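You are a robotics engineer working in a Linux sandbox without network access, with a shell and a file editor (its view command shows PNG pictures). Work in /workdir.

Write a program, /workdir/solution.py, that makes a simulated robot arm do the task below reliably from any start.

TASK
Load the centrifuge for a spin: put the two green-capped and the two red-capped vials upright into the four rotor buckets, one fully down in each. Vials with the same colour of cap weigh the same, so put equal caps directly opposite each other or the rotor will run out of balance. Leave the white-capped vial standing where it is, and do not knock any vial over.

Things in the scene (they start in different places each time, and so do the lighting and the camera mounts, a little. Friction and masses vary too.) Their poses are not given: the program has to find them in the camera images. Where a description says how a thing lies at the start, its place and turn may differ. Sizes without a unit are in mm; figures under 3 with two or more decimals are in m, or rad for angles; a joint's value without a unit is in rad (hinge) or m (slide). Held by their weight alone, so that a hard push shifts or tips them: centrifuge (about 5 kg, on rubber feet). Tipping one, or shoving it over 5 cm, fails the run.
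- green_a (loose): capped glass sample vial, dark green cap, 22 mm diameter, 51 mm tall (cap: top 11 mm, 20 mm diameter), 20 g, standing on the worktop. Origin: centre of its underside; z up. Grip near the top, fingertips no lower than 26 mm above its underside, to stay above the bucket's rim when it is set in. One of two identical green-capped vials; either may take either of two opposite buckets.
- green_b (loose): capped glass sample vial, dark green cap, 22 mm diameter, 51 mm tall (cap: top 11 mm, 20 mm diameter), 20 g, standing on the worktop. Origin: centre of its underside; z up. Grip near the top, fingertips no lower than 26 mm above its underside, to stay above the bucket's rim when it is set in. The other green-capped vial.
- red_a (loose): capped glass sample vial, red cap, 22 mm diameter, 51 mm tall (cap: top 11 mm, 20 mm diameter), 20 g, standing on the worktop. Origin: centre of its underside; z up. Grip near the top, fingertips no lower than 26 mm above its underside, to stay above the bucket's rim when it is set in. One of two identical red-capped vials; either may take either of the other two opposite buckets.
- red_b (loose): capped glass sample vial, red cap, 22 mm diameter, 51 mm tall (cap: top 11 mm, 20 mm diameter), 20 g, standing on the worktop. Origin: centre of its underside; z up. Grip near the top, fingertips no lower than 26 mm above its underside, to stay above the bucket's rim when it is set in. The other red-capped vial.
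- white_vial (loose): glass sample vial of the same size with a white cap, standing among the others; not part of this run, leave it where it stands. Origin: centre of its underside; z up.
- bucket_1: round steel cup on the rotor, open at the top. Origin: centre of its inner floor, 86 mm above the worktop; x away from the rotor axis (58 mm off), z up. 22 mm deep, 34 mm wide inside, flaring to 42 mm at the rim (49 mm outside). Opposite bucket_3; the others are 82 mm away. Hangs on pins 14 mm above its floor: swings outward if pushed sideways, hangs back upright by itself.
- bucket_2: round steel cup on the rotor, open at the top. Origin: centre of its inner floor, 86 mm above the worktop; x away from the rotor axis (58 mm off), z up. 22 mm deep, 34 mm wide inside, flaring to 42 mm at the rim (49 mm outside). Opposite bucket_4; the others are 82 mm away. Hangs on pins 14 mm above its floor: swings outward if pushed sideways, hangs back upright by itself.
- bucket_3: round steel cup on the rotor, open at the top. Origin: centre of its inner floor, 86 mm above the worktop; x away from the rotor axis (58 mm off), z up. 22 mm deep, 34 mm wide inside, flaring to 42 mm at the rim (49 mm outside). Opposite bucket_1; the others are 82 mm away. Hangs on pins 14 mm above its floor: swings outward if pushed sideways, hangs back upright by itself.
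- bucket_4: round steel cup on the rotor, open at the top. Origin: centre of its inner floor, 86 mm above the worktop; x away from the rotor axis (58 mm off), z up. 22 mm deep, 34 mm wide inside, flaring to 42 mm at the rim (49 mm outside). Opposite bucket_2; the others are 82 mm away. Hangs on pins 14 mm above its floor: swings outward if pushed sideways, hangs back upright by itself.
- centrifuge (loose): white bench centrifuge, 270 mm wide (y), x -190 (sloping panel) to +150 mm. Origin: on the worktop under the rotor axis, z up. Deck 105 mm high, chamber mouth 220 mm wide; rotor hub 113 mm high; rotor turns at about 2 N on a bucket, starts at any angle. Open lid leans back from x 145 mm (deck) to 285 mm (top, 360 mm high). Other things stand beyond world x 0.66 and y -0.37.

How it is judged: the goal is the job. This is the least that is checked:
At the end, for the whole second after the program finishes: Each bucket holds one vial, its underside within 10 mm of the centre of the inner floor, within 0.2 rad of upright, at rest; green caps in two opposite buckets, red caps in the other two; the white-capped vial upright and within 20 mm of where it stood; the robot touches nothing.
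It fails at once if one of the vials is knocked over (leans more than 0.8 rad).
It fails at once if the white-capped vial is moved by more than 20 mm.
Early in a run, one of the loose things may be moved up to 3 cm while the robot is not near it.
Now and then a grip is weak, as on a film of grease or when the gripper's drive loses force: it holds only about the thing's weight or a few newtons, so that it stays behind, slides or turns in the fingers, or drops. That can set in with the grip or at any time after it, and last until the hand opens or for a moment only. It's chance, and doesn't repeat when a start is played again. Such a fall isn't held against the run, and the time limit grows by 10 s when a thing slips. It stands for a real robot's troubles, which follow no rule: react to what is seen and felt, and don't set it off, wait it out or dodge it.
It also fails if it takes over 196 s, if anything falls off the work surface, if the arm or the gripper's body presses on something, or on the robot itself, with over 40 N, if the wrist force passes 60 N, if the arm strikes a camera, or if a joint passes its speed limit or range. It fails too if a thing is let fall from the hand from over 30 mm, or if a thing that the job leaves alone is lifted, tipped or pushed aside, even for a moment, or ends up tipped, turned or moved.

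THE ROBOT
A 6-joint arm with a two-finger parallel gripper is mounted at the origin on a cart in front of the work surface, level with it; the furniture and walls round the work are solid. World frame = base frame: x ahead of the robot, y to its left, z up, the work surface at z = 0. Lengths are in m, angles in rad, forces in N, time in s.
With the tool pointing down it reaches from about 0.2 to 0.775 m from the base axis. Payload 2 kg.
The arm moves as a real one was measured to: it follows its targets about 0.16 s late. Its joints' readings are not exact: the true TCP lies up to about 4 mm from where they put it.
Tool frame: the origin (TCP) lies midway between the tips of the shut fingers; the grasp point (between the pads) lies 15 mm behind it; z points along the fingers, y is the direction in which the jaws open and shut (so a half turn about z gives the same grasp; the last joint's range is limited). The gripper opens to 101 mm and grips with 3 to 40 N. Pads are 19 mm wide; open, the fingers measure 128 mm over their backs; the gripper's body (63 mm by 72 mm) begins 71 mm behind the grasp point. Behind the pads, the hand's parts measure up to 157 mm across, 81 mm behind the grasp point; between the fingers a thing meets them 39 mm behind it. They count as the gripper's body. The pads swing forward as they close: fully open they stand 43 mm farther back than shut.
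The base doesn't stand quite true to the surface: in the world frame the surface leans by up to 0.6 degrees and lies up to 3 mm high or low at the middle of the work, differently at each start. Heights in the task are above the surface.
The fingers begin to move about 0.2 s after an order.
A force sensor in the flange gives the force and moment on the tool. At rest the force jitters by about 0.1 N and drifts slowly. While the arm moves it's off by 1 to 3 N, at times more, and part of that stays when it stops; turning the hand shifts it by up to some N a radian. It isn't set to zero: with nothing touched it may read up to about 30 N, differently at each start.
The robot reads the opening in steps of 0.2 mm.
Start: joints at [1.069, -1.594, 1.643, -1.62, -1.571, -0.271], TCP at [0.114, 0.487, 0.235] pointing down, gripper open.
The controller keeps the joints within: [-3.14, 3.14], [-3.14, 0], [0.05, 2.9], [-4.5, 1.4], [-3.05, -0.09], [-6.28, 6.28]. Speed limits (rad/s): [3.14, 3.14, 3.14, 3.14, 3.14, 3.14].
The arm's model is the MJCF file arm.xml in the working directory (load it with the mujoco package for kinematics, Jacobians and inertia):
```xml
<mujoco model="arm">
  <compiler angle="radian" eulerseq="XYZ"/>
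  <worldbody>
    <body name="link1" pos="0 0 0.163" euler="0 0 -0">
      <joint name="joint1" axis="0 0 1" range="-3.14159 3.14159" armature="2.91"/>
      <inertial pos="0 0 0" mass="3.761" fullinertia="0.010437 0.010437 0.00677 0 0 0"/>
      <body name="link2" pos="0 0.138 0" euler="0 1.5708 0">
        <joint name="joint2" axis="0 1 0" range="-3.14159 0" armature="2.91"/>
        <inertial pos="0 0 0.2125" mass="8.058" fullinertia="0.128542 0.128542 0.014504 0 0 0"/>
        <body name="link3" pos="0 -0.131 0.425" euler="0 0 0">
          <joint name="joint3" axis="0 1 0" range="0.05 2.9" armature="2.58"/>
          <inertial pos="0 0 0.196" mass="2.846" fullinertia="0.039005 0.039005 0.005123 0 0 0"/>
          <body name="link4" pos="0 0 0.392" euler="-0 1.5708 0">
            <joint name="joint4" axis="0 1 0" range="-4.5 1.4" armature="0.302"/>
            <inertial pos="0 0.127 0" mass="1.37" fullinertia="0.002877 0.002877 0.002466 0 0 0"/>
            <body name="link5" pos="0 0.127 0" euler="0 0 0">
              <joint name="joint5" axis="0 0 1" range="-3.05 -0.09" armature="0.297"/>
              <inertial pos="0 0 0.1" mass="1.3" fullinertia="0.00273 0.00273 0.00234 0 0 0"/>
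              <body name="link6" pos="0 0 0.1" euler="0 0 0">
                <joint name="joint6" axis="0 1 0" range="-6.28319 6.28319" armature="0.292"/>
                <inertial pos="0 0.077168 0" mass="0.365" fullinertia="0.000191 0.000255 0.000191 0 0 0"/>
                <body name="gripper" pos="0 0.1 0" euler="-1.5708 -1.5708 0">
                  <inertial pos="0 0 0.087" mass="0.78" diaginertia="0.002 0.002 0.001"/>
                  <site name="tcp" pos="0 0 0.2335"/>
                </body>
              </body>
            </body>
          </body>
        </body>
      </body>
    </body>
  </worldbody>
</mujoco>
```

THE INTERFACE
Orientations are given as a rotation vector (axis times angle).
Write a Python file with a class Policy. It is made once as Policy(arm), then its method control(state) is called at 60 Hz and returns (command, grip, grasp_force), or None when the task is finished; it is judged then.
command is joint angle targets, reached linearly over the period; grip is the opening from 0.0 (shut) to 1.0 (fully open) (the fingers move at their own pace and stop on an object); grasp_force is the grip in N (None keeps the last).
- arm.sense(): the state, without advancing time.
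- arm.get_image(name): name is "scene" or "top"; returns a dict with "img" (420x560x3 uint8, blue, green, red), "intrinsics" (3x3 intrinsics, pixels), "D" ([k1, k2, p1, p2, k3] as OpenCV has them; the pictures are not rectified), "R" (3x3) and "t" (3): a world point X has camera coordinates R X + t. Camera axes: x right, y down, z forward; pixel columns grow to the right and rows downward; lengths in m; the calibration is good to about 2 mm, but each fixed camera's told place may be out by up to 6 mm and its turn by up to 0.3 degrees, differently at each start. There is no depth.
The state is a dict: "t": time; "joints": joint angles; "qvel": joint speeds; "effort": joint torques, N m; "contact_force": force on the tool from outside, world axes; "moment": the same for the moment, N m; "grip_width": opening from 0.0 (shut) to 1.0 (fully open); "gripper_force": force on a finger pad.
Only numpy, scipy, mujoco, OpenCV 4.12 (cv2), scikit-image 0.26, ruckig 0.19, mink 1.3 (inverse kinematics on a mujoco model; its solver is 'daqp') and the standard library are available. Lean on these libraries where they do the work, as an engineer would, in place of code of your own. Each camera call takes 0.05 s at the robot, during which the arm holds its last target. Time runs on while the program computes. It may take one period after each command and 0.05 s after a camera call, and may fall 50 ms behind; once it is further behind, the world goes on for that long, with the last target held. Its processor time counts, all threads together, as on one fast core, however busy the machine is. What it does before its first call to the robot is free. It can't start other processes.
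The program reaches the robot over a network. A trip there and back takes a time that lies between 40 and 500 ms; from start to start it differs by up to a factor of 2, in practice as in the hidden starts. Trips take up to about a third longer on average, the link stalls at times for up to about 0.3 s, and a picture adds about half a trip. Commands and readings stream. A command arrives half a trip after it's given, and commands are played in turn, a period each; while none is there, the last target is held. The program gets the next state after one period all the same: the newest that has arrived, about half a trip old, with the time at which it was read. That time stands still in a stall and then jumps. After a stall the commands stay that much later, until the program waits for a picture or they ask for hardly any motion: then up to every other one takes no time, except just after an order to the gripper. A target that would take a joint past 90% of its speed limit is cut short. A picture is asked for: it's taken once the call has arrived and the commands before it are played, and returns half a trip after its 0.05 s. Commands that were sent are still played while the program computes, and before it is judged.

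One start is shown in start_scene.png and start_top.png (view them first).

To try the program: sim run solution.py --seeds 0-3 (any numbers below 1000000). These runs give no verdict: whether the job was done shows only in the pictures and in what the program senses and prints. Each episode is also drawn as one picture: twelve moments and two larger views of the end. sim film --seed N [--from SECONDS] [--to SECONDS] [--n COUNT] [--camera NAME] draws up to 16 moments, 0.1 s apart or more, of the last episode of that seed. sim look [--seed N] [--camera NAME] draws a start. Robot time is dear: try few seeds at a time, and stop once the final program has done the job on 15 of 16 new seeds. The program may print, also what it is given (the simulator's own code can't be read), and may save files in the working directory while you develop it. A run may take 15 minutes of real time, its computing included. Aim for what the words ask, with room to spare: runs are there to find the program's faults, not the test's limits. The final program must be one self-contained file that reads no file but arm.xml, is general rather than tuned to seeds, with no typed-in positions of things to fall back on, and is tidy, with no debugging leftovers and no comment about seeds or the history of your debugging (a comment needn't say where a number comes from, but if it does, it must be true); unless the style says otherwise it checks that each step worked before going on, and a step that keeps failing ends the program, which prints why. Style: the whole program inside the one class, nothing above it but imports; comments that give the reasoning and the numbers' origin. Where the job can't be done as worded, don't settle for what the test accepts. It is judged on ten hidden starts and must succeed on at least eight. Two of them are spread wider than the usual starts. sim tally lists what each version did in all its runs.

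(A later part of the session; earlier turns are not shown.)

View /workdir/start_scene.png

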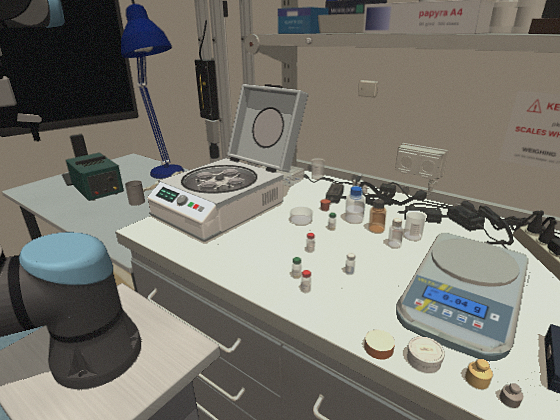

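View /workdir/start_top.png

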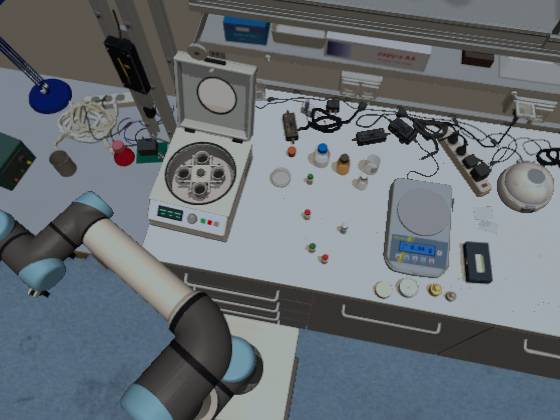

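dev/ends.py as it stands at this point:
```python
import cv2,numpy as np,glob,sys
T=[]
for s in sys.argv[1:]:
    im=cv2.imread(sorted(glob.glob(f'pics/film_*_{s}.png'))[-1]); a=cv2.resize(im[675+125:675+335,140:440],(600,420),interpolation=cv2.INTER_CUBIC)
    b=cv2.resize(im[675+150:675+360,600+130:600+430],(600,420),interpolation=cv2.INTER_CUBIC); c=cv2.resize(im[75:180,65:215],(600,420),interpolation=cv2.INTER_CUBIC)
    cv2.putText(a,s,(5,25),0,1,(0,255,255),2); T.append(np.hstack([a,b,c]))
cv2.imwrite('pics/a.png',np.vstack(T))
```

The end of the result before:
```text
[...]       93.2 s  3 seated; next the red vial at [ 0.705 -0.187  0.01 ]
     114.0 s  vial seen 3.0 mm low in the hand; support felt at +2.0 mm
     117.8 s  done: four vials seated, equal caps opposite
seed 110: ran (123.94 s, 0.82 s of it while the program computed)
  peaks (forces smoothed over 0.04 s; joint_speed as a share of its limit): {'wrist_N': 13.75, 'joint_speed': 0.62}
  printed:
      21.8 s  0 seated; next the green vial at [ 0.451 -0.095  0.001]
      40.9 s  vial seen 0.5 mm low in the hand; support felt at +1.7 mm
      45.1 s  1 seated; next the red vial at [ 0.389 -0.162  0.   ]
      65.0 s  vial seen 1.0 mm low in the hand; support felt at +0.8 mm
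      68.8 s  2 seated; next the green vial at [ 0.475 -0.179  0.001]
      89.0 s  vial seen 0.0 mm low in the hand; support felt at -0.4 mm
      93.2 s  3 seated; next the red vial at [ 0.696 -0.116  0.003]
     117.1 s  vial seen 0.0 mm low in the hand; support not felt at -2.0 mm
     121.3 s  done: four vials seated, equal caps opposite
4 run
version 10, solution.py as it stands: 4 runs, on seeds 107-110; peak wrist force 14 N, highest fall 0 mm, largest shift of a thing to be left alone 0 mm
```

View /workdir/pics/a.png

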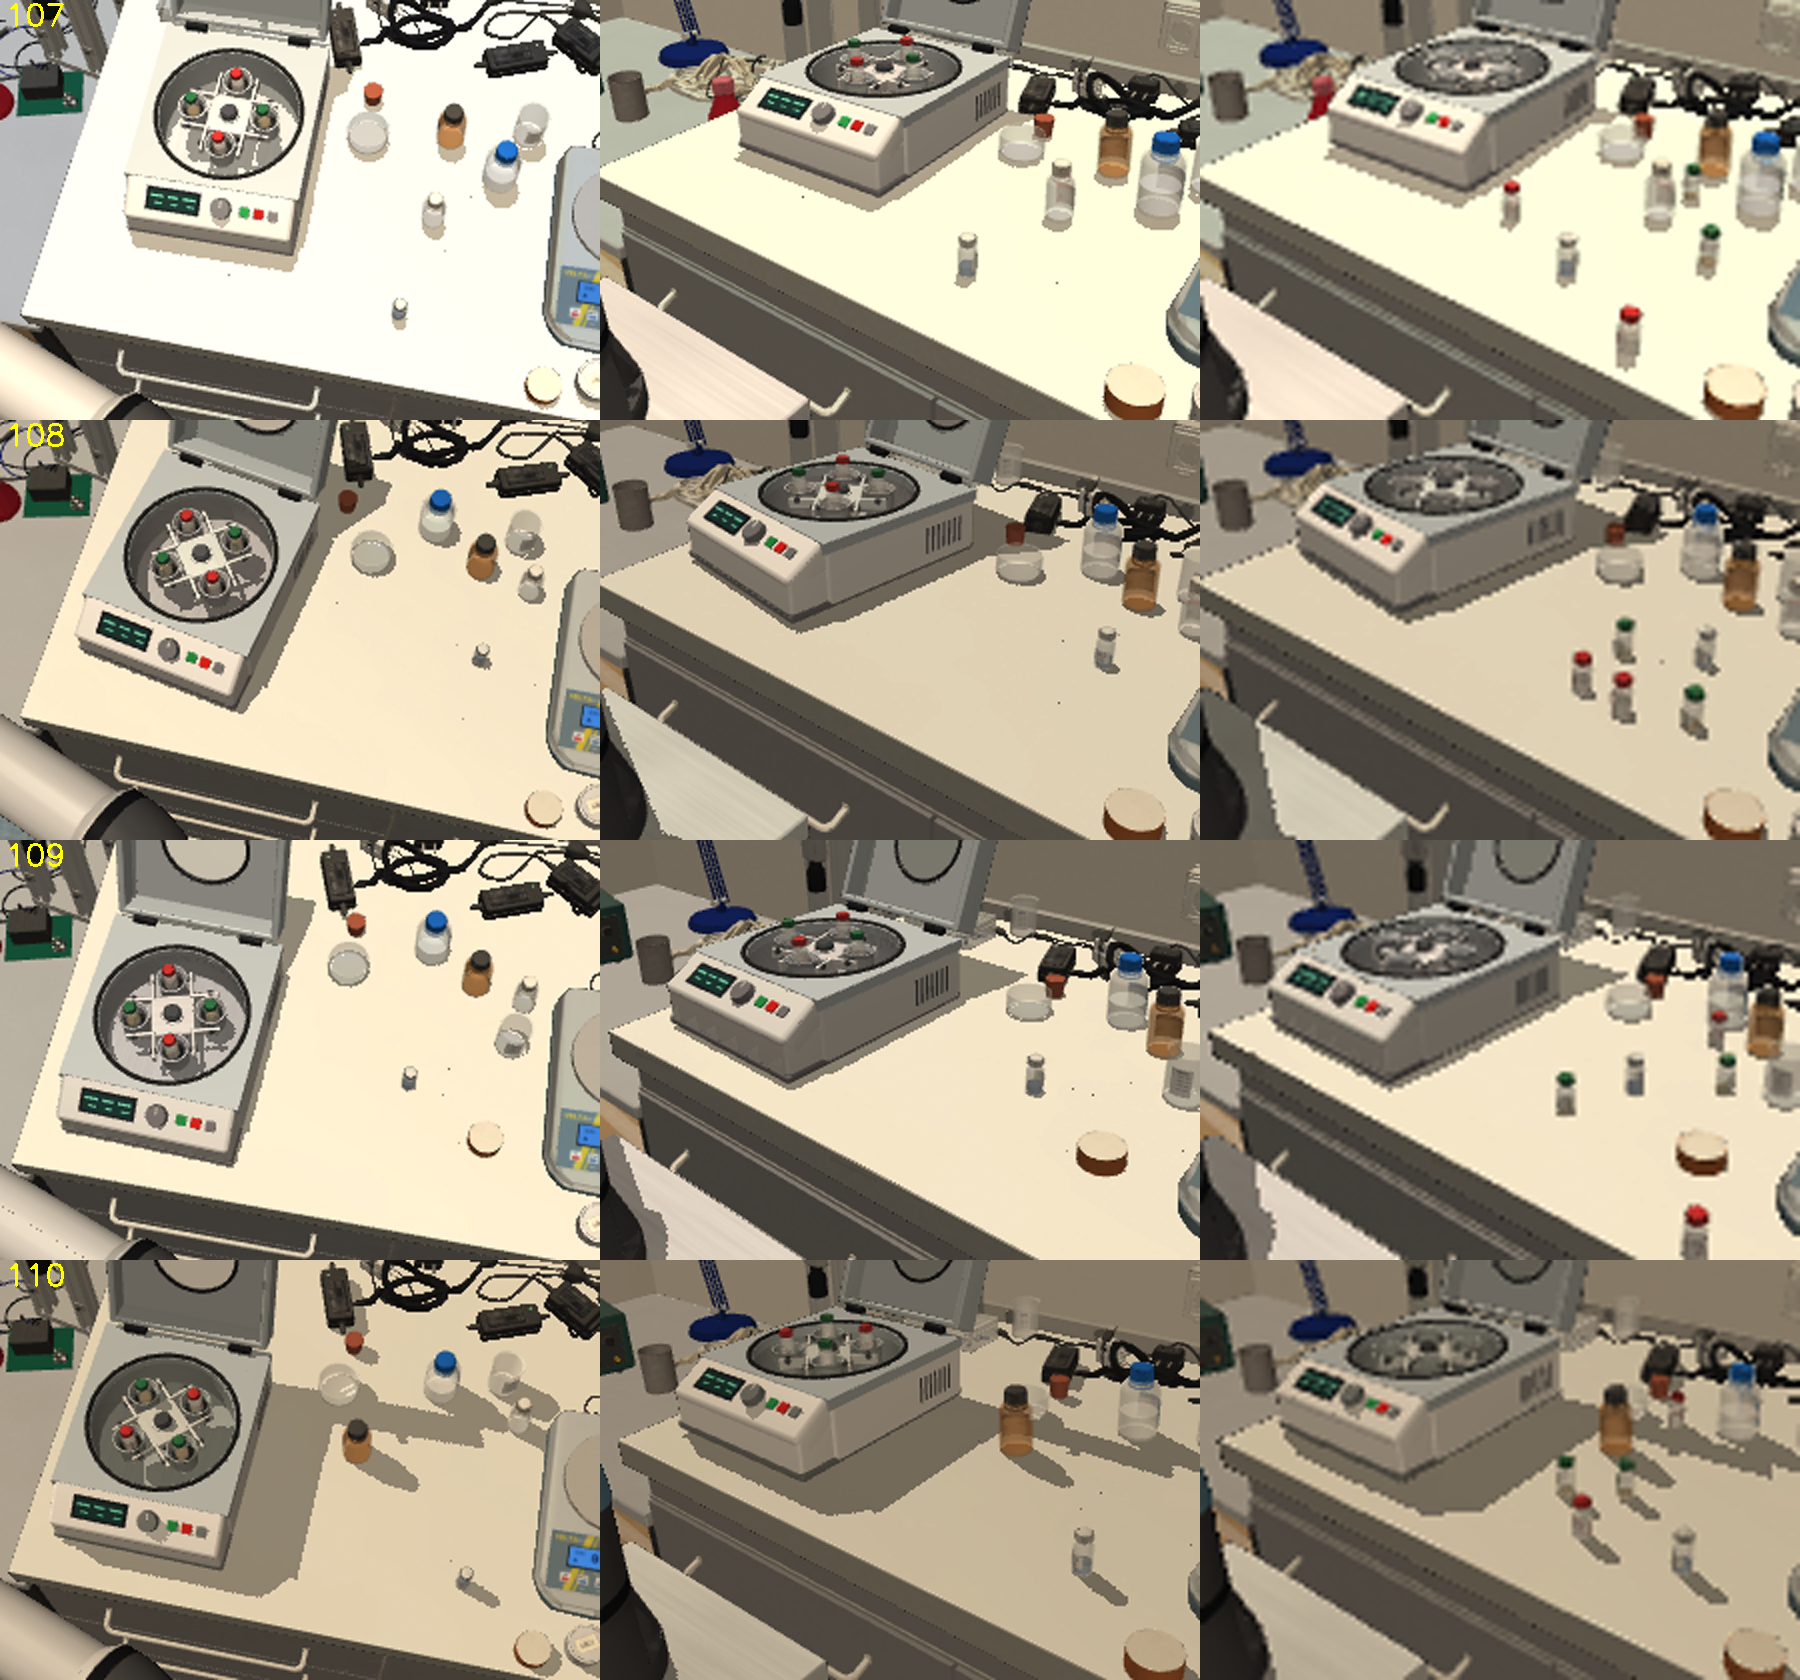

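```bash
cd /workdir; sim run solution.py --seeds 111-114 | grep -v -e 'camera: 6' -e drawn -e printed; python dev/ends.py 111 112 113 114; sim tally | tail -1
```

View /workdir/pics/a.png

```text
seed 111: ran (118.28 s, 0.62 s of it while the program computed)
  peaks (forces smoothed over 0.04 s; joint_speed as a share of its limit): {'wrist_N': 13.81, 'joint_speed': 0.61}
      16.6 s  top camera: 5 of 6 sightings fit to 0.12 px
      21.1 s  0 seated; next the green vial at [ 0.437 -0.207  0.004]
      40.7 s  vial seen 0.0 mm low in the hand; support felt at +1.0 mm
      44.5 s  1 seated; next the green vial at [ 0.49  -0.261  0.004]
      64.4 s  vial seen 0.5 mm low in the hand; support felt at +2.0 mm
      68.2 s  2 seated; next the red vial at [ 0.562 -0.073  0.003]
      87.6 s  vial seen 0.0 mm low in the hand; support felt at +0.2 mm
      91.3 s  3 seated; next the red vial at [ 0.454 -0.34   0.005]
     111.7 s  vial seen 0.0 mm low in the hand; support felt at +0.8 mm
     115.8 s  done: four vials seated, equal caps opposite
seed 112: ran (126.58 s, 0.72 s of it while the program computed)
  peaks (forces smoothed over 0.04 s; joint_speed as a share of its limit): {'wrist_N': 17.61, 'joint_speed': 0.61}
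      22.5 s  0 seated; next the green vial at [ 0.389 -0.267  0.002]
      43.6 s  vial seen 3.5 mm low in the hand; support felt at +3.5 mm
      47.4 s  1 seated; next the red vial at [ 0.575 -0.31   0.002]
      69.9 s  vial seen 1.5 mm low in the hand; support felt at +0.7 mm
      73.7 s  2 seated; next the green vial at [ 0.473 -0.164  0.001]
      93.7 s  vial seen 1.0 mm low in the hand; support felt at +2.6 mm
      97.7 s  3 seated; next the red vial at [ 0.652 -0.162  0.   ]
     119.6 s  vial seen 0.0 mm low in the hand; support felt at +0.7 mm
     123.9 s  done: four vials seated, equal caps opposite
seed 113: ran (128.32 s, 0.73 s of it while the program computed)
  peaks (forces smoothed over 0.04 s; joint_speed as a share of its limit): {'wrist_N': 15.72, 'joint_speed': 0.62}
      23.2 s  0 seated; next the red vial at [ 0.422 -0.236  0.004]
      33.4 s  poor grip: 21.9 mm, 1.3 N
      46.9 s  vial seen 2.0 mm low in the hand; support felt at +1.5 mm
      50.9 s  1 seated; next the green vial at [ 0.52  -0.164  0.004]
      71.3 s  vial seen 1.0 mm low in the hand; support felt at +0.9 mm
      75.2 s  2 seated; next the red vial at [ 0.517 -0.02   0.004]
      95.6 s  vial seen 0.5 mm low in the hand; support felt at +0.7 mm
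     101.4 s  3 seated; next the green vial at [ 0.555 -0.037  0.004]
     121.2 s  vial seen 1.0 mm low in the hand; support felt at +1.3 mm
     125.6 s  done: four vials seated, equal caps opposite
seed 114: ran (123.65 s, 0.82 s of it while the program computed)
  peaks (forces smoothed over 0.04 s; joint_speed as a share of its limit): {'wrist_N': 11.02, 'joint_speed': 0.62}
      20.2 s  0 seated; next the red vial at [ 0.395 -0.152  0.001]
      41.1 s  vial seen 3.5 mm low in the hand; support felt at +2.9 mm
      45.3 s  1 seated; next the red vial at [ 0.388 -0.274  0.001]
      64.9 s  vial seen 1.0 mm low in the hand; support felt at +1.0 mm
      68.9 s  2 seated; next the green vial at [ 0.33  -0.293  0.001]
      89.0 s  vial seen 1.5 mm low in the hand; support felt at +1.4 mm
      93.0 s  3 seated; next the green vial at [ 0.558 -0.158  0.001]
     103.2 s  poor grip: 21.9 mm, 1.4 N
     115.3 s  vial seen 0.0 mm low in the hand; support felt at +0.6 mm
     121.2 s  done: four vials seated, equal caps opposite
4 run
version 10, solution.py as it stands: 8 runs, on seeds 107-114; peak wrist force 18 N, highest fall 0 mm, largest shift of a thing to be left alone 0 mm
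```

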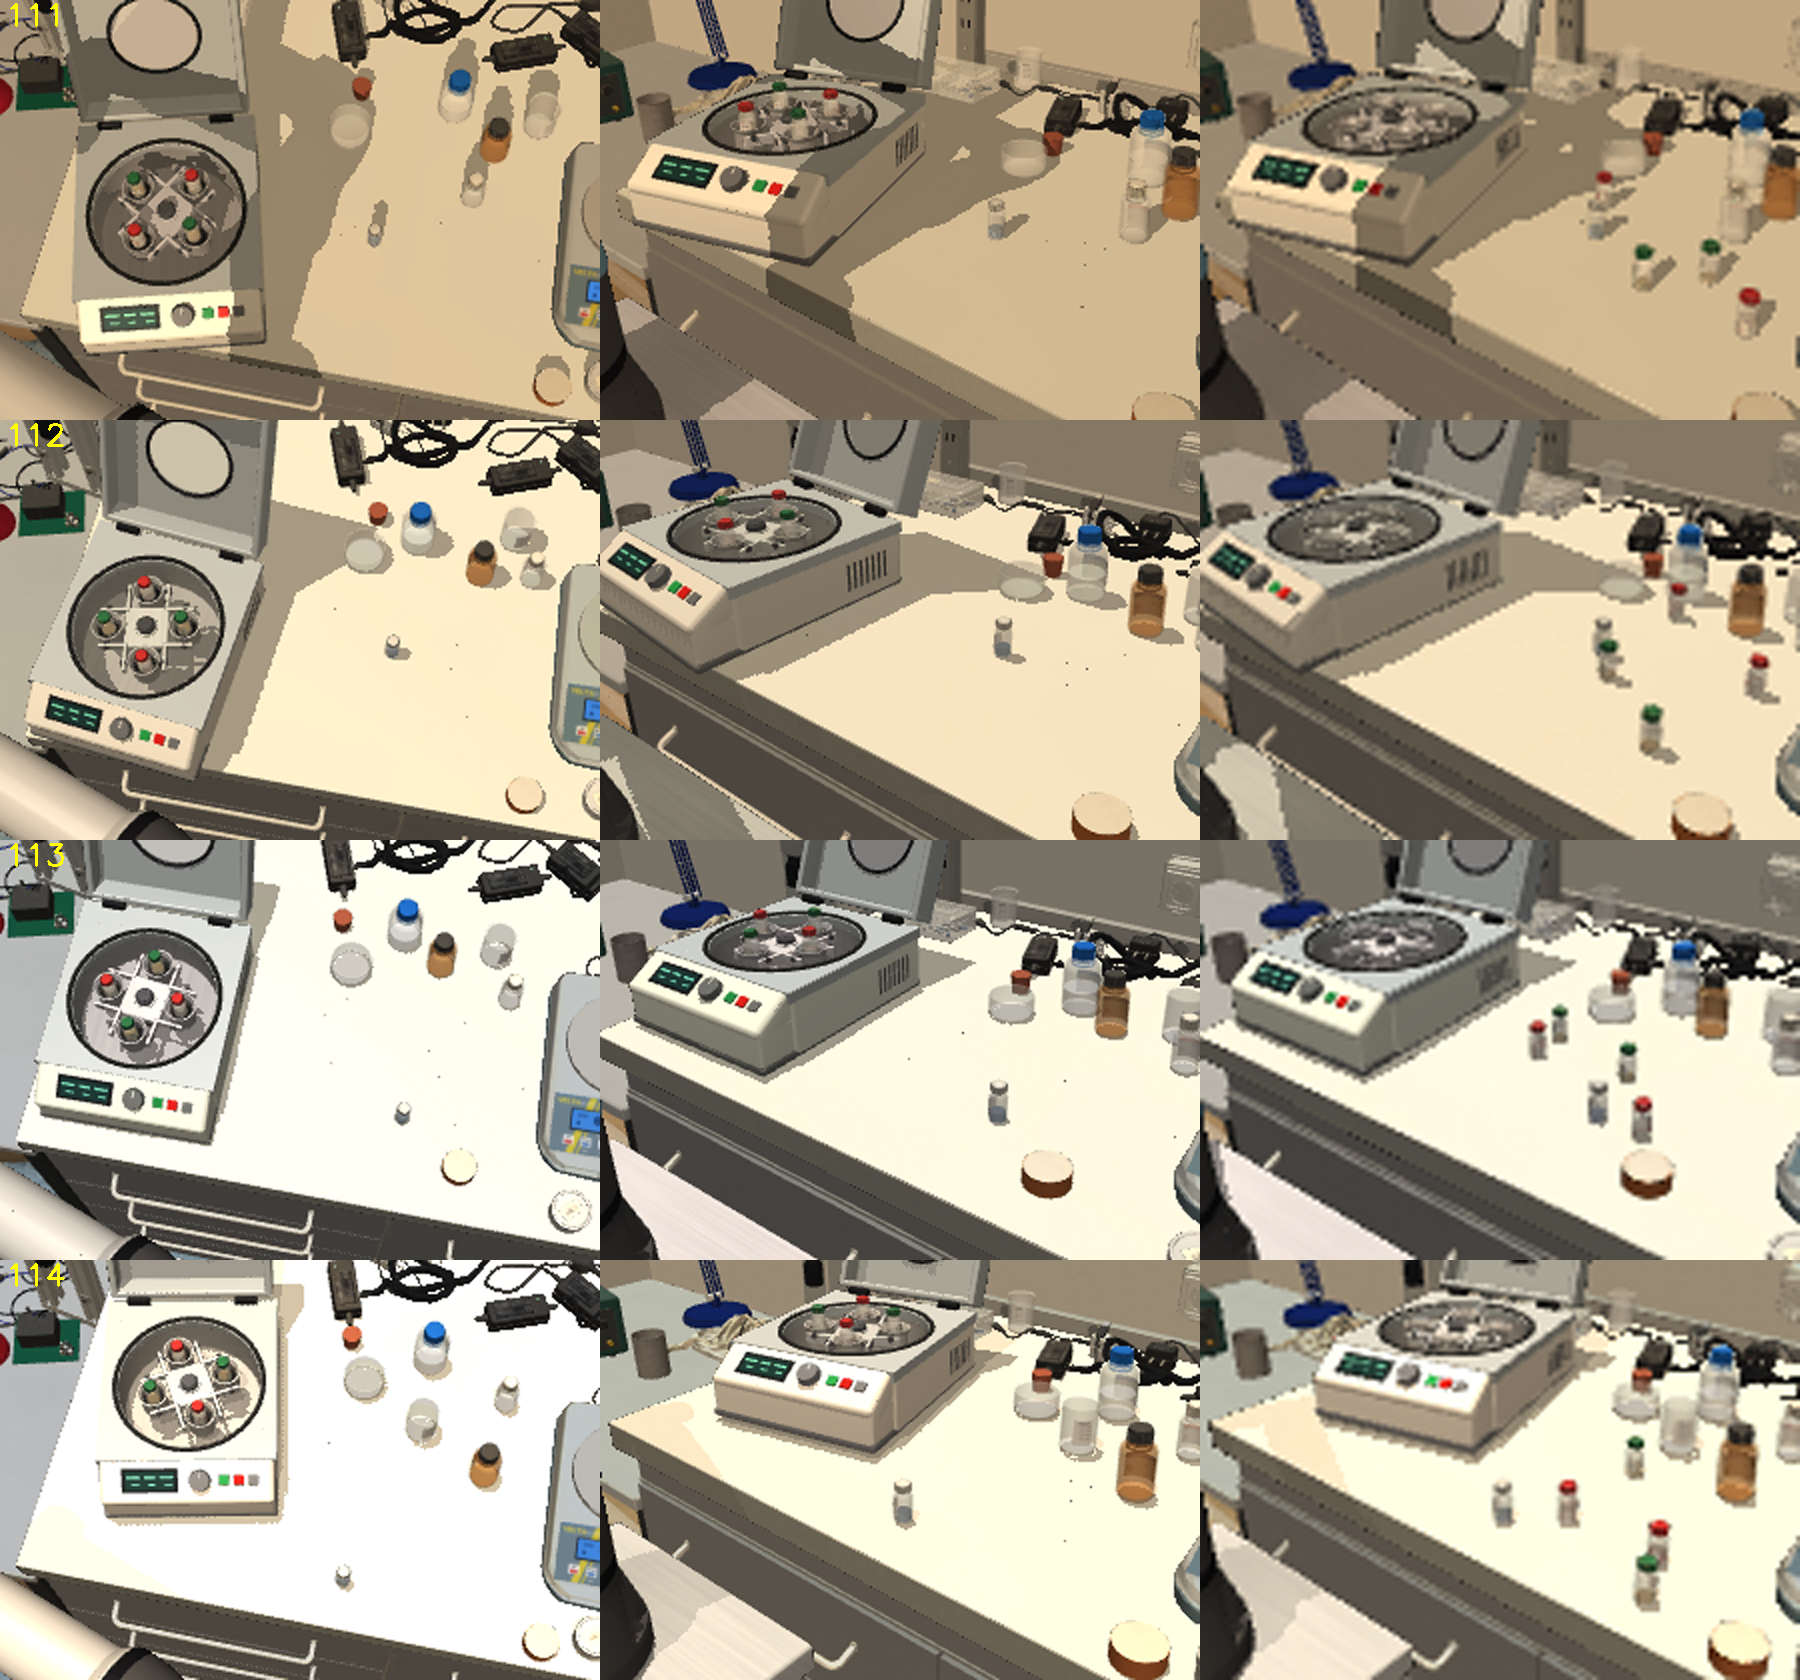

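```bash
cd /workdir; sim run solution.py --seeds 115-118 | grep -v -e 'camera: 6' -e drawn -e printed; python dev/ends.py 115 116 117 118; sim tally | tail -1
```

View /workdir/pics/a.png

```text
seed 115: ran (115.38 s, 0.72 s of it while the program computed)
  peaks (forces smoothed over 0.04 s; joint_speed as a share of its limit): {'wrist_N': 15.11, 'joint_speed': 0.61}
      20.5 s  0 seated; next the red vial at [ 0.453 -0.225  0.003]
      40.0 s  vial seen 3.0 mm low in the hand; support felt at +3.2 mm
      43.8 s  1 seated; next the red vial at [ 0.41  -0.27   0.004]
      63.5 s  vial seen 3.0 mm low in the hand; support felt at +3.4 mm
      67.6 s  2 seated; next the green vial at [ 0.546 -0.175  0.003]
      86.4 s  vial seen 6.0 mm low in the hand; support felt at +7.3 mm
      90.3 s  3 seated; next the green vial at [ 0.487 -0.026  0.002]
     108.8 s  vial seen 2.0 mm low in the hand; support felt at +2.7 mm
     112.9 s  done: four vials seated, equal caps opposite
seed 116: ran (123.7 s, 0.53 s of it while the program computed)
  peaks (forces smoothed over 0.04 s; joint_speed as a share of its limit): {'wrist_N': 14.5, 'joint_speed': 0.62}
      20.2 s  0 seated; next the green vial at [ 0.325 -0.346  0.003]
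      42.7 s  vial seen 1.5 mm low in the hand; support not felt at -2.0 mm
      48.4 s  1 seated; next the green vial at [ 0.49  -0.172  0.004]
      67.6 s  vial seen 1.5 mm low in the hand; support felt at +0.9 mm
      71.6 s  2 seated; next the red vial at [ 0.574 -0.309  0.004]
      91.8 s  vial seen 1.5 mm low in the hand; support felt at +1.0 mm
      96.1 s  3 seated; next the red vial at [ 0.54  -0.106  0.004]
     105.1 s  poor grip: 22.1 mm, 0.5 N
     117.3 s  vial seen 0.0 mm low in the hand; support felt at +0.1 mm
     121.3 s  done: four vials seated, equal caps opposite
seed 117: ran (124.97 s, 0.92 s of it while the program computed)
  peaks (forces smoothed over 0.04 s; joint_speed as a share of its limit): {'wrist_N': 14.3, 'joint_speed': 0.63}
      21.6 s  0 seated; next the red vial at [ 0.483 -0.122  0.001]
      41.1 s  vial seen 0.0 mm low in the hand; support felt at +0.7 mm
      44.9 s  1 seated; next the green vial at [ 0.568 -0.067  0.001]
      67.5 s  vial seen 0.0 mm low in the hand; support not felt at -2.0 mm
      71.2 s  2 seated; next the green vial at [ 0.456 -0.218  0.   ]
      91.5 s  vial seen 0.5 mm low in the hand; support felt at +0.7 mm
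      95.5 s  3 seated; next the red vial at [ 0.66  -0.088  0.001]
     116.6 s  vial seen 0.0 mm low in the hand; support not felt at -2.0 mm
     122.4 s  done: four vials seated, equal caps opposite
seed 118: ran (116.37 s, 0.7 s of it while the program computed)
  peaks (forces smoothed over 0.04 s; joint_speed as a share of its limit): {'wrist_N': 12.04, 'joint_speed': 0.62}
      15.5 s  top camera: 5 of 6 sightings fit to 0.07 px
      19.7 s  0 seated; next the red vial at [ 0.391 -0.029  0.001]
      38.4 s  vial seen 3.0 mm low in the hand; support felt at +2.4 mm
      42.0 s  1 seated; next the red vial at [ 0.339 -0.3   -0.   ]
      61.3 s  vial seen 1.0 mm low in the hand; support felt at +1.1 mm
      64.9 s  2 seated; next the green vial at [ 0.582 -0.075  0.002]
      83.6 s  vial seen 0.0 mm low in the hand; support felt at +0.8 mm
      87.1 s  3 seated; next the green vial at [ 0.61  -0.234  0.002]
     108.4 s  vial seen 0.5 mm low in the hand; support felt at +1.8 mm
     114.0 s  done: four vials seated, equal caps opposite
4 run
version 10, solution.py as it stands: 12 runs, on seeds 107-118; peak wrist force 18 N, highest fall 0 mm, largest shift of a thing to be left alone 0 mm
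```

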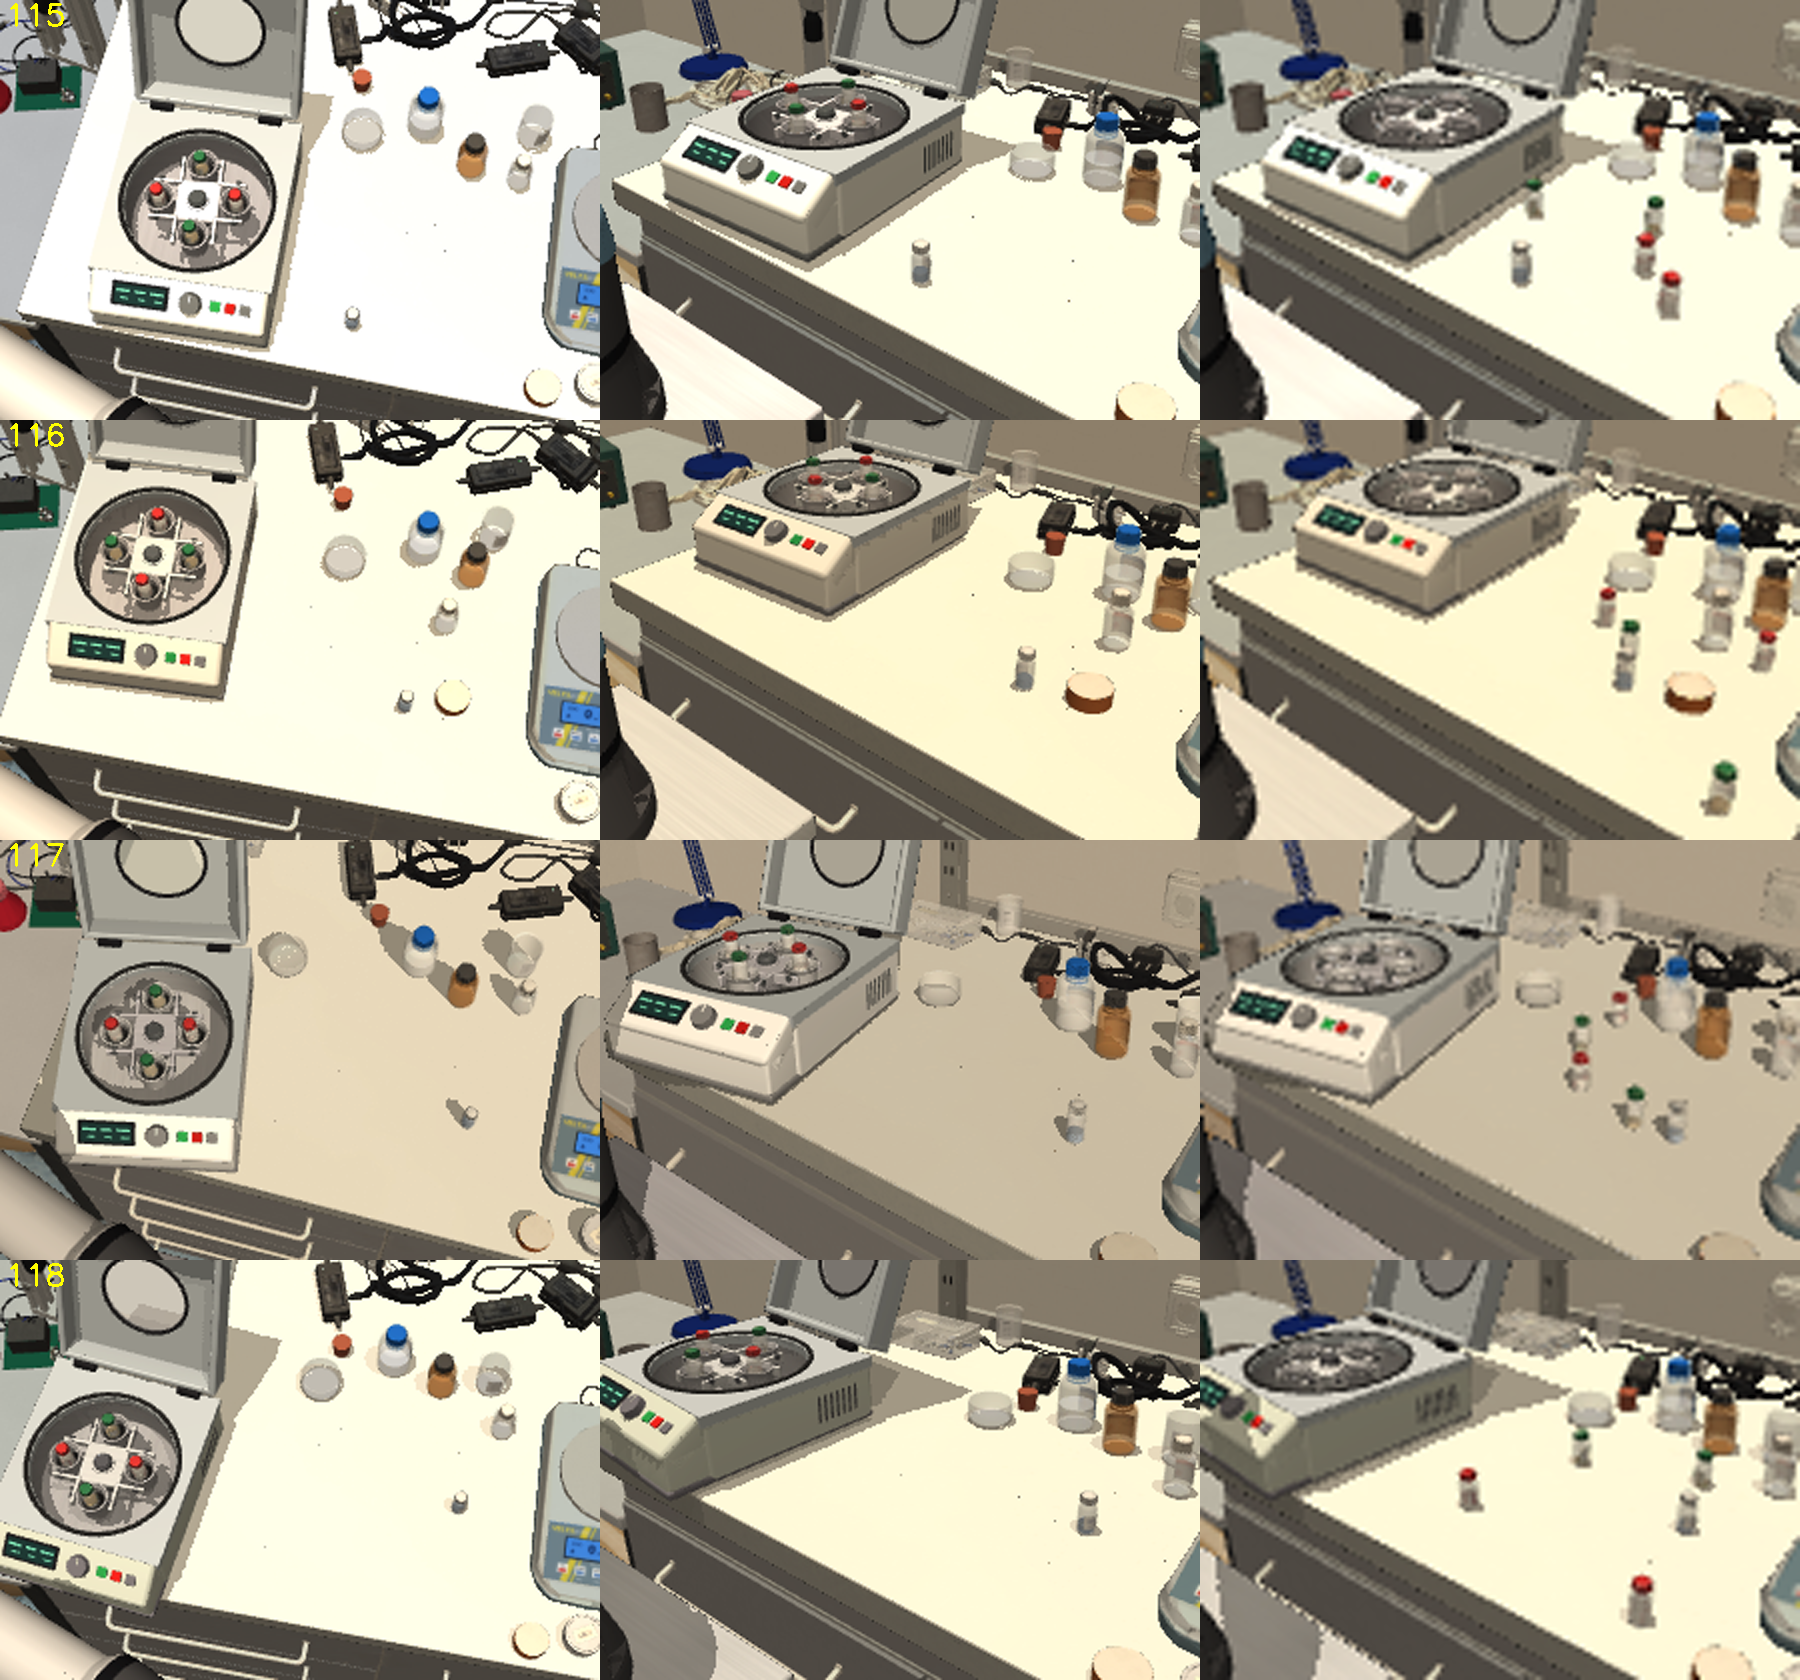

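```bash
cd /workdir; sim run solution.py --seeds 119-123 | grep -v -e 'camera: 6' -e drawn -e printed; python dev/ends.py 119 120 121 122 123; sim tally
```

View /workdir/pics/a.png

```text
seed 119: ran (126.52 s, 0.79 s of it while the program computed)
  peaks (forces smoothed over 0.04 s; joint_speed as a share of its limit): {'wrist_N': 13.51, 'joint_speed': 0.62}
      20.6 s  0 seated; next the red vial at [ 0.386 -0.215 -0.001]
      40.4 s  vial seen 0.5 mm low in the hand; support felt at +1.0 mm
      44.1 s  1 seated; next the green vial at [ 0.427 -0.316 -0.001]
      65.1 s  vial seen 0.0 mm low in the hand; support not felt at -2.0 mm
      68.9 s  2 seated; next the green vial at [ 0.533 -0.261 -0.001]
      92.0 s  vial seen 0.0 mm low in the hand; support not felt at -2.0 mm
      95.8 s  3 seated; next the red vial at [ 0.599 -0.227 -0.001]
     120.0 s  vial seen 0.0 mm low in the hand; support not felt at -2.0 mm
     124.0 s  done: four vials seated, equal caps opposite
seed 120: ran (120.55 s, 0.9 s of it while the program computed)
  peaks (forces smoothed over 0.04 s; joint_speed as a share of its limit): {'wrist_N': 22.4, 'joint_speed': 0.62}
      21.0 s  0 seated; next the red vial at [ 0.57  -0.065 -0.001]
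      40.4 s  vial seen 1.0 mm low in the hand; support felt at +1.3 mm
      44.5 s  1 seated; next the red vial at [ 0.544 -0.209  0.   ]
      54.0 s  poor grip: 22.1 mm, 0.7 N
      67.0 s  vial seen 1.0 mm low in the hand; support not felt at -2.0 mm
      71.3 s  2 seated; next the green vial at [ 0.5   -0.234  0.   ]
      89.4 s  vial seen 1.0 mm low in the hand; support felt at +9.7 mm
      93.8 s  3 seated; next the green vial at [ 0.309 -0.359  0.001]
     114.0 s  vial seen 0.5 mm low in the hand; support felt at +1.2 mm
     118.1 s  done: four vials seated, equal caps opposite
seed 121: ran (125.15 s, 0.75 s of it while the program computed)
  peaks (forces smoothed over 0.04 s; joint_speed as a share of its limit): {'wrist_N': 13.54, 'joint_speed': 0.62}
      22.6 s  0 seated; next the red vial at [ 0.357 -0.266  0.002]
      43.4 s  vial seen 3.0 mm low in the hand; support felt at +3.2 mm
      47.9 s  1 seated; next the green vial at [ 0.466 -0.257  0.002]
      68.7 s  vial seen 2.0 mm low in the hand; support felt at +2.0 mm
      73.0 s  2 seated; next the green vial at [ 0.429 -0.159  0.002]
      93.4 s  vial seen 2.5 mm low in the hand; support felt at +2.0 mm
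      98.0 s  3 seated; next the red vial at [ 0.552 -0.159  0.002]
     118.2 s  vial seen 1.0 mm low in the hand; support felt at +0.8 mm
     122.4 s  done: four vials seated, equal caps opposite
seed 122: ran (116.39 s, 0.72 s of it while the program computed)
  peaks (forces smoothed over 0.04 s; joint_speed as a share of its limit): {'wrist_N': 13.35, 'joint_speed': 0.62}
      15.5 s  top camera: 5 of 6 sightings fit to 0.07 px
      20.0 s  0 seated; next the red vial at [ 0.465 -0.29   0.002]
      39.5 s  vial seen 0.5 mm low in the hand; support felt at +0.9 mm
      43.5 s  1 seated; next the green vial at [ 0.387 -0.21   0.002]
      62.7 s  vial seen 0.5 mm low in the hand; support felt at +0.8 mm
      66.5 s  2 seated; next the red vial at [ 0.479 -0.075  0.002]
      75.2 s  poor grip: 21.7 mm, 2.4 N
      86.8 s  vial seen 0.0 mm low in the hand; support felt at +0.9 mm
      90.9 s  3 seated; next the green vial at [ 0.608 -0.192  0.002]
     109.8 s  vial seen 0.0 mm low in the hand; support felt at +0.6 mm
     114.0 s  done: four vials seated, equal caps opposite
seed 123: ran (122.1 s, 0.62 s of it while the program computed)
  peaks (forces smoothed over 0.04 s; joint_speed as a share of its limit): {'wrist_N': 15.76, 'joint_speed': 0.62}
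      21.7 s  0 seated; next the red vial at [ 0.505 -0.202  0.003]
      41.5 s  vial seen 0.0 mm low in the hand; support felt at +0.6 mm
      45.6 s  1 seated; next the red vial at [ 0.358 -0.224  0.003]
      65.5 s  vial seen 0.0 mm low in the hand; support felt at +0.4 mm
      70.1 s  2 seated; next the green vial at [ 0.33  -0.369  0.003]
      90.8 s  vial seen 0.0 mm low in the hand; support felt at +0.4 mm
      95.2 s  3 seated; next the green vial at [ 0.505 -0.273  0.003]
     115.3 s  vial seen 0.0 mm low in the hand; support felt at -0.1 mm
     119.5 s  done: four vials seated, equal caps opposite
5 run
version 1, dev/grab.py: 1 runs, on seeds 0; peak wrist force 0 N, highest fall 0 mm, largest shift of a thing to be left alone 0 mm
version 2, dev/probe.py: 1 runs, on seeds 0; peak wrist force 1 N, highest fall 0 mm, largest shift of a thing to be left alone 0 mm
version 3, dev/probe2.py: 2 runs, on seeds 23-24; peak wrist force 1 N, highest fall 0 mm, largest shift of a thing to be left alone 0 mm
version 4, dev/logged.py: 2 runs, on seeds 0-1; peak wrist force 18 N, highest fall 0 mm, largest shift of a thing to be left alone 0 mm
version 5, dev/logged.py: 4 runs, on seeds 1-4; peak wrist force 14 N, highest fall 0 mm, largest shift of a thing to be left alone 0 mm
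version 6, dev/drop.py: 1 runs, on seeds 5; peak wrist force 4 N, highest fall 139 mm, largest shift of a thing to be left alone 0 mm
version 7, dev/drop.py: 2 runs, on seeds 5-6; peak wrist force 16 N, highest fall 11 mm, largest shift of a thing to be left alone 0 mm
version 8, dev/drop.py: 4 runs, on seeds 6-9; peak wrist force 16 N, highest fall 12 mm, largest shift of a thing to be left alone 0 mm
version 9, solution.py: 8 runs, on seeds 100-107; peak wrist force 20 N, highest fall 0 mm, largest shift of a thing to be left alone 0 mm
version 10, solution.py as it stands: 17 runs, on seeds 107-123; peak wrist force 22 N, highest fall 0 mm, largest shift of a thing to be left alone 0 mm
```

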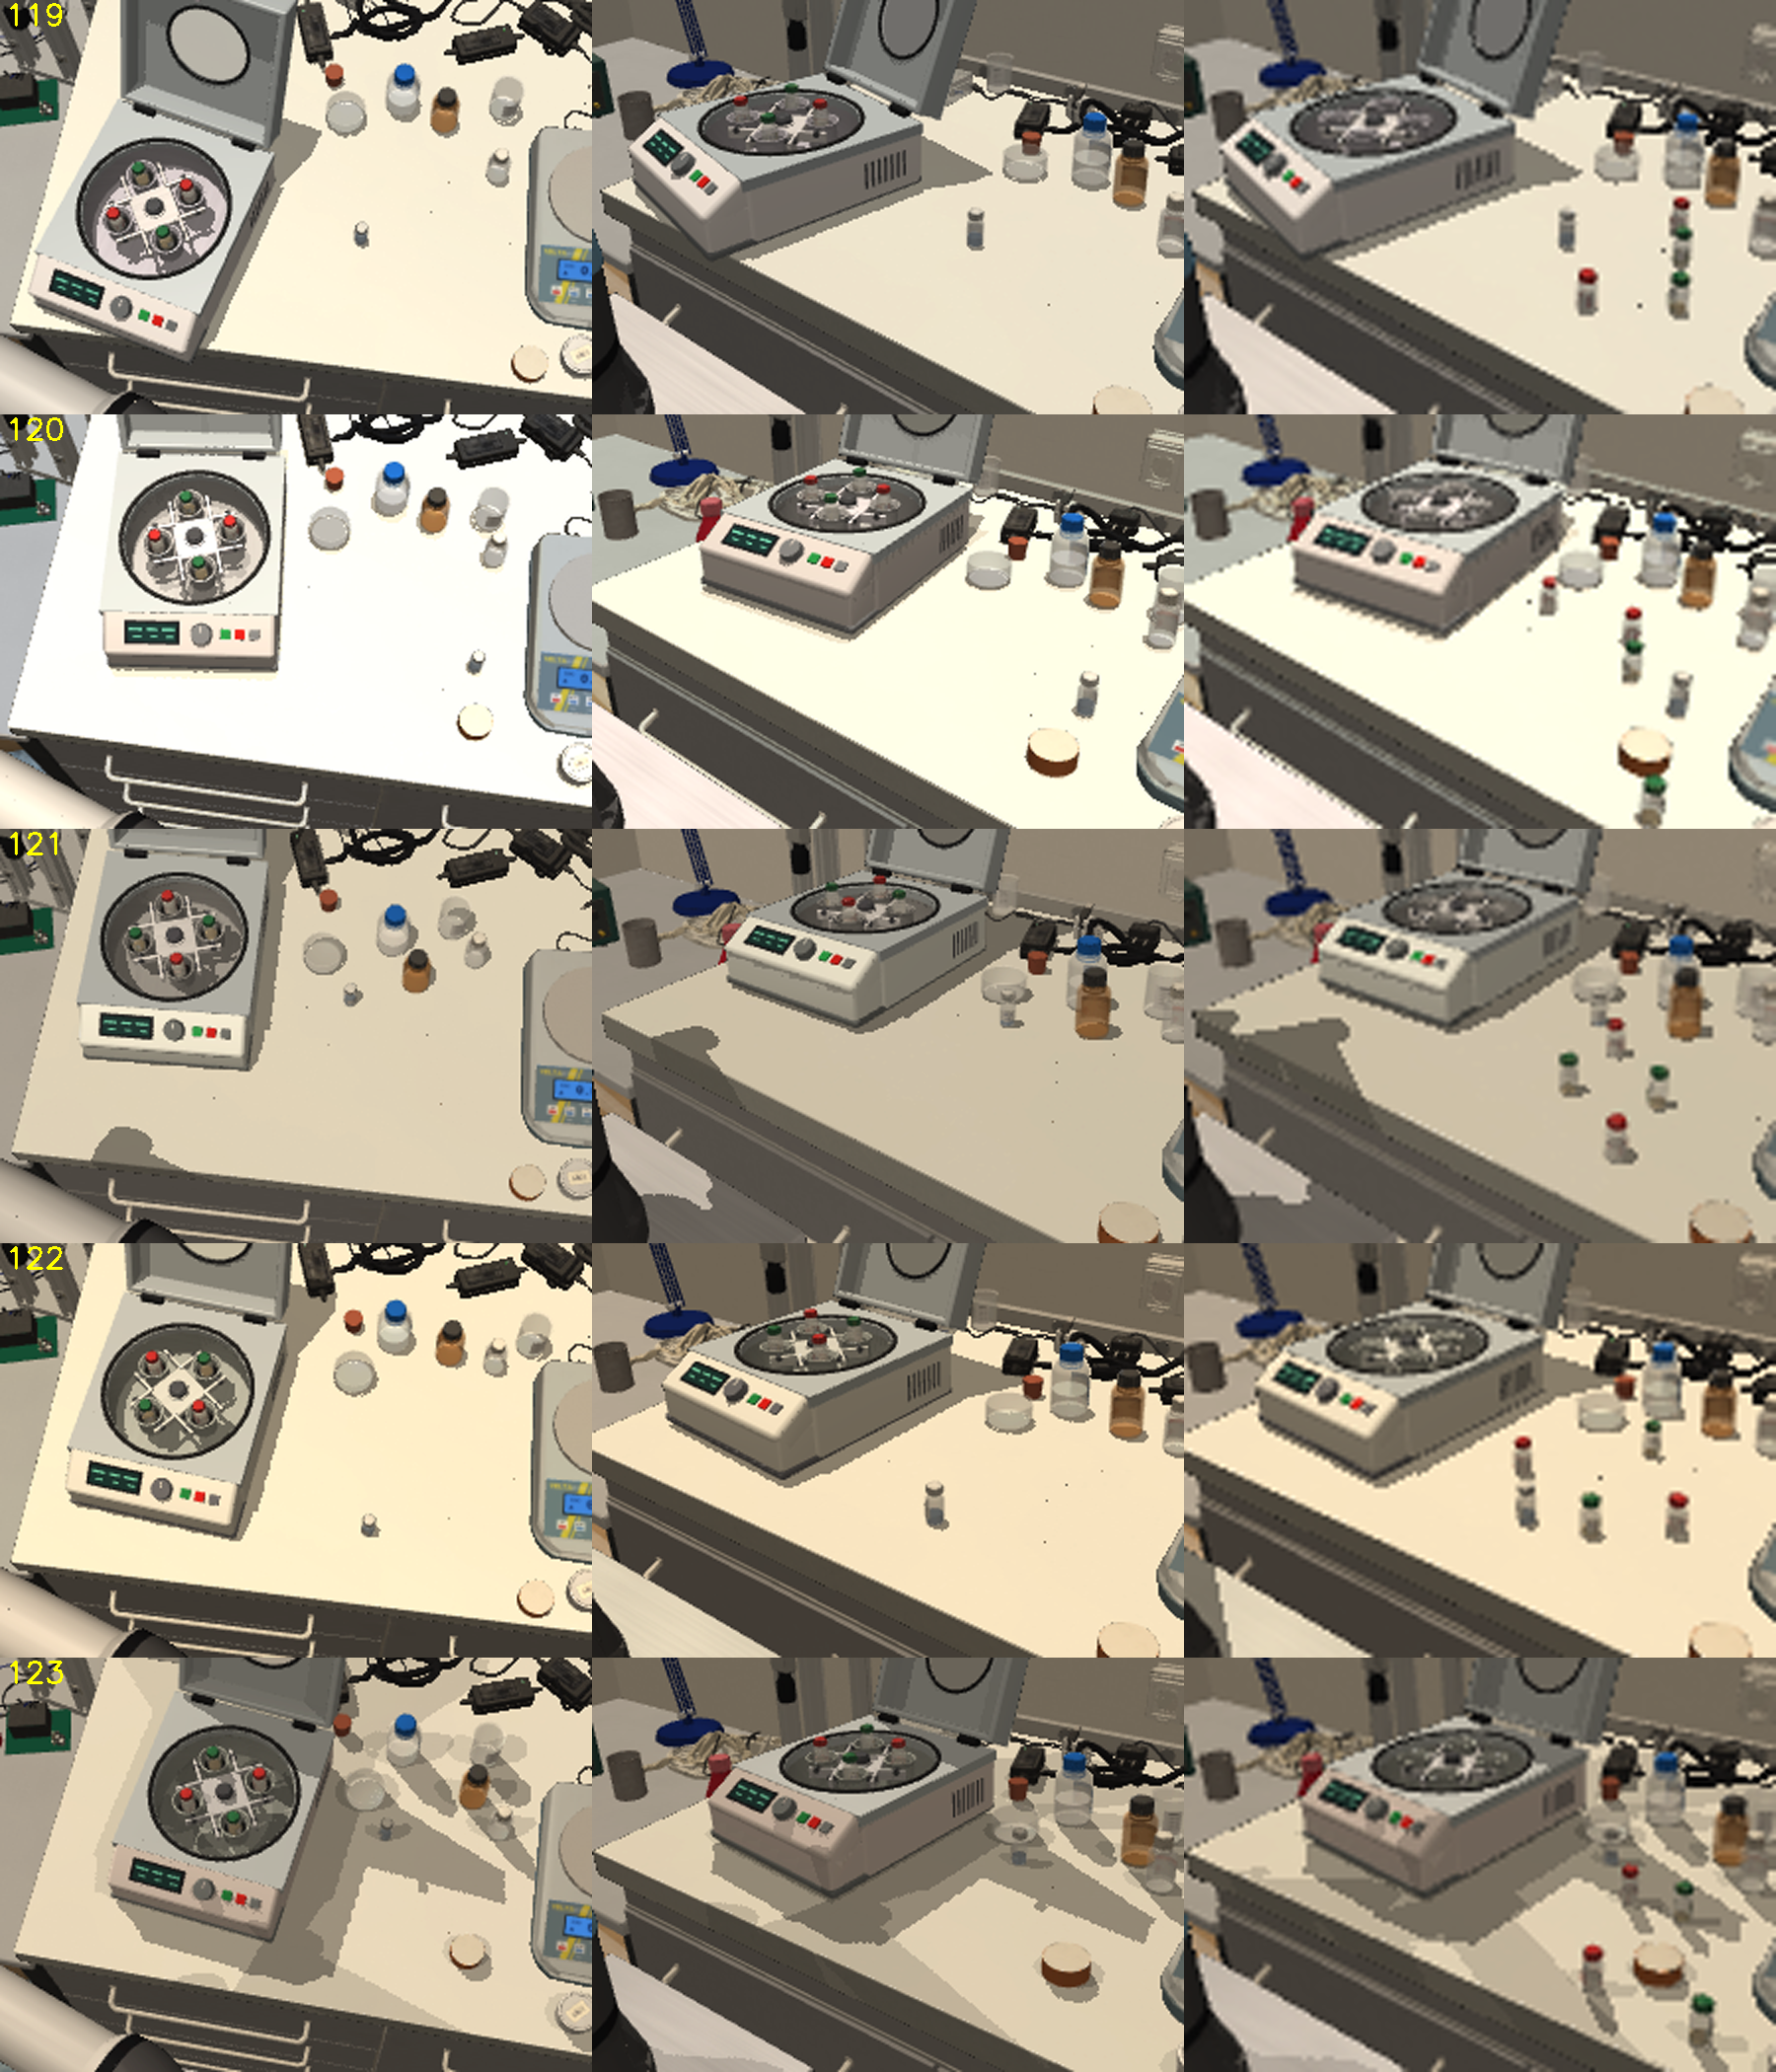

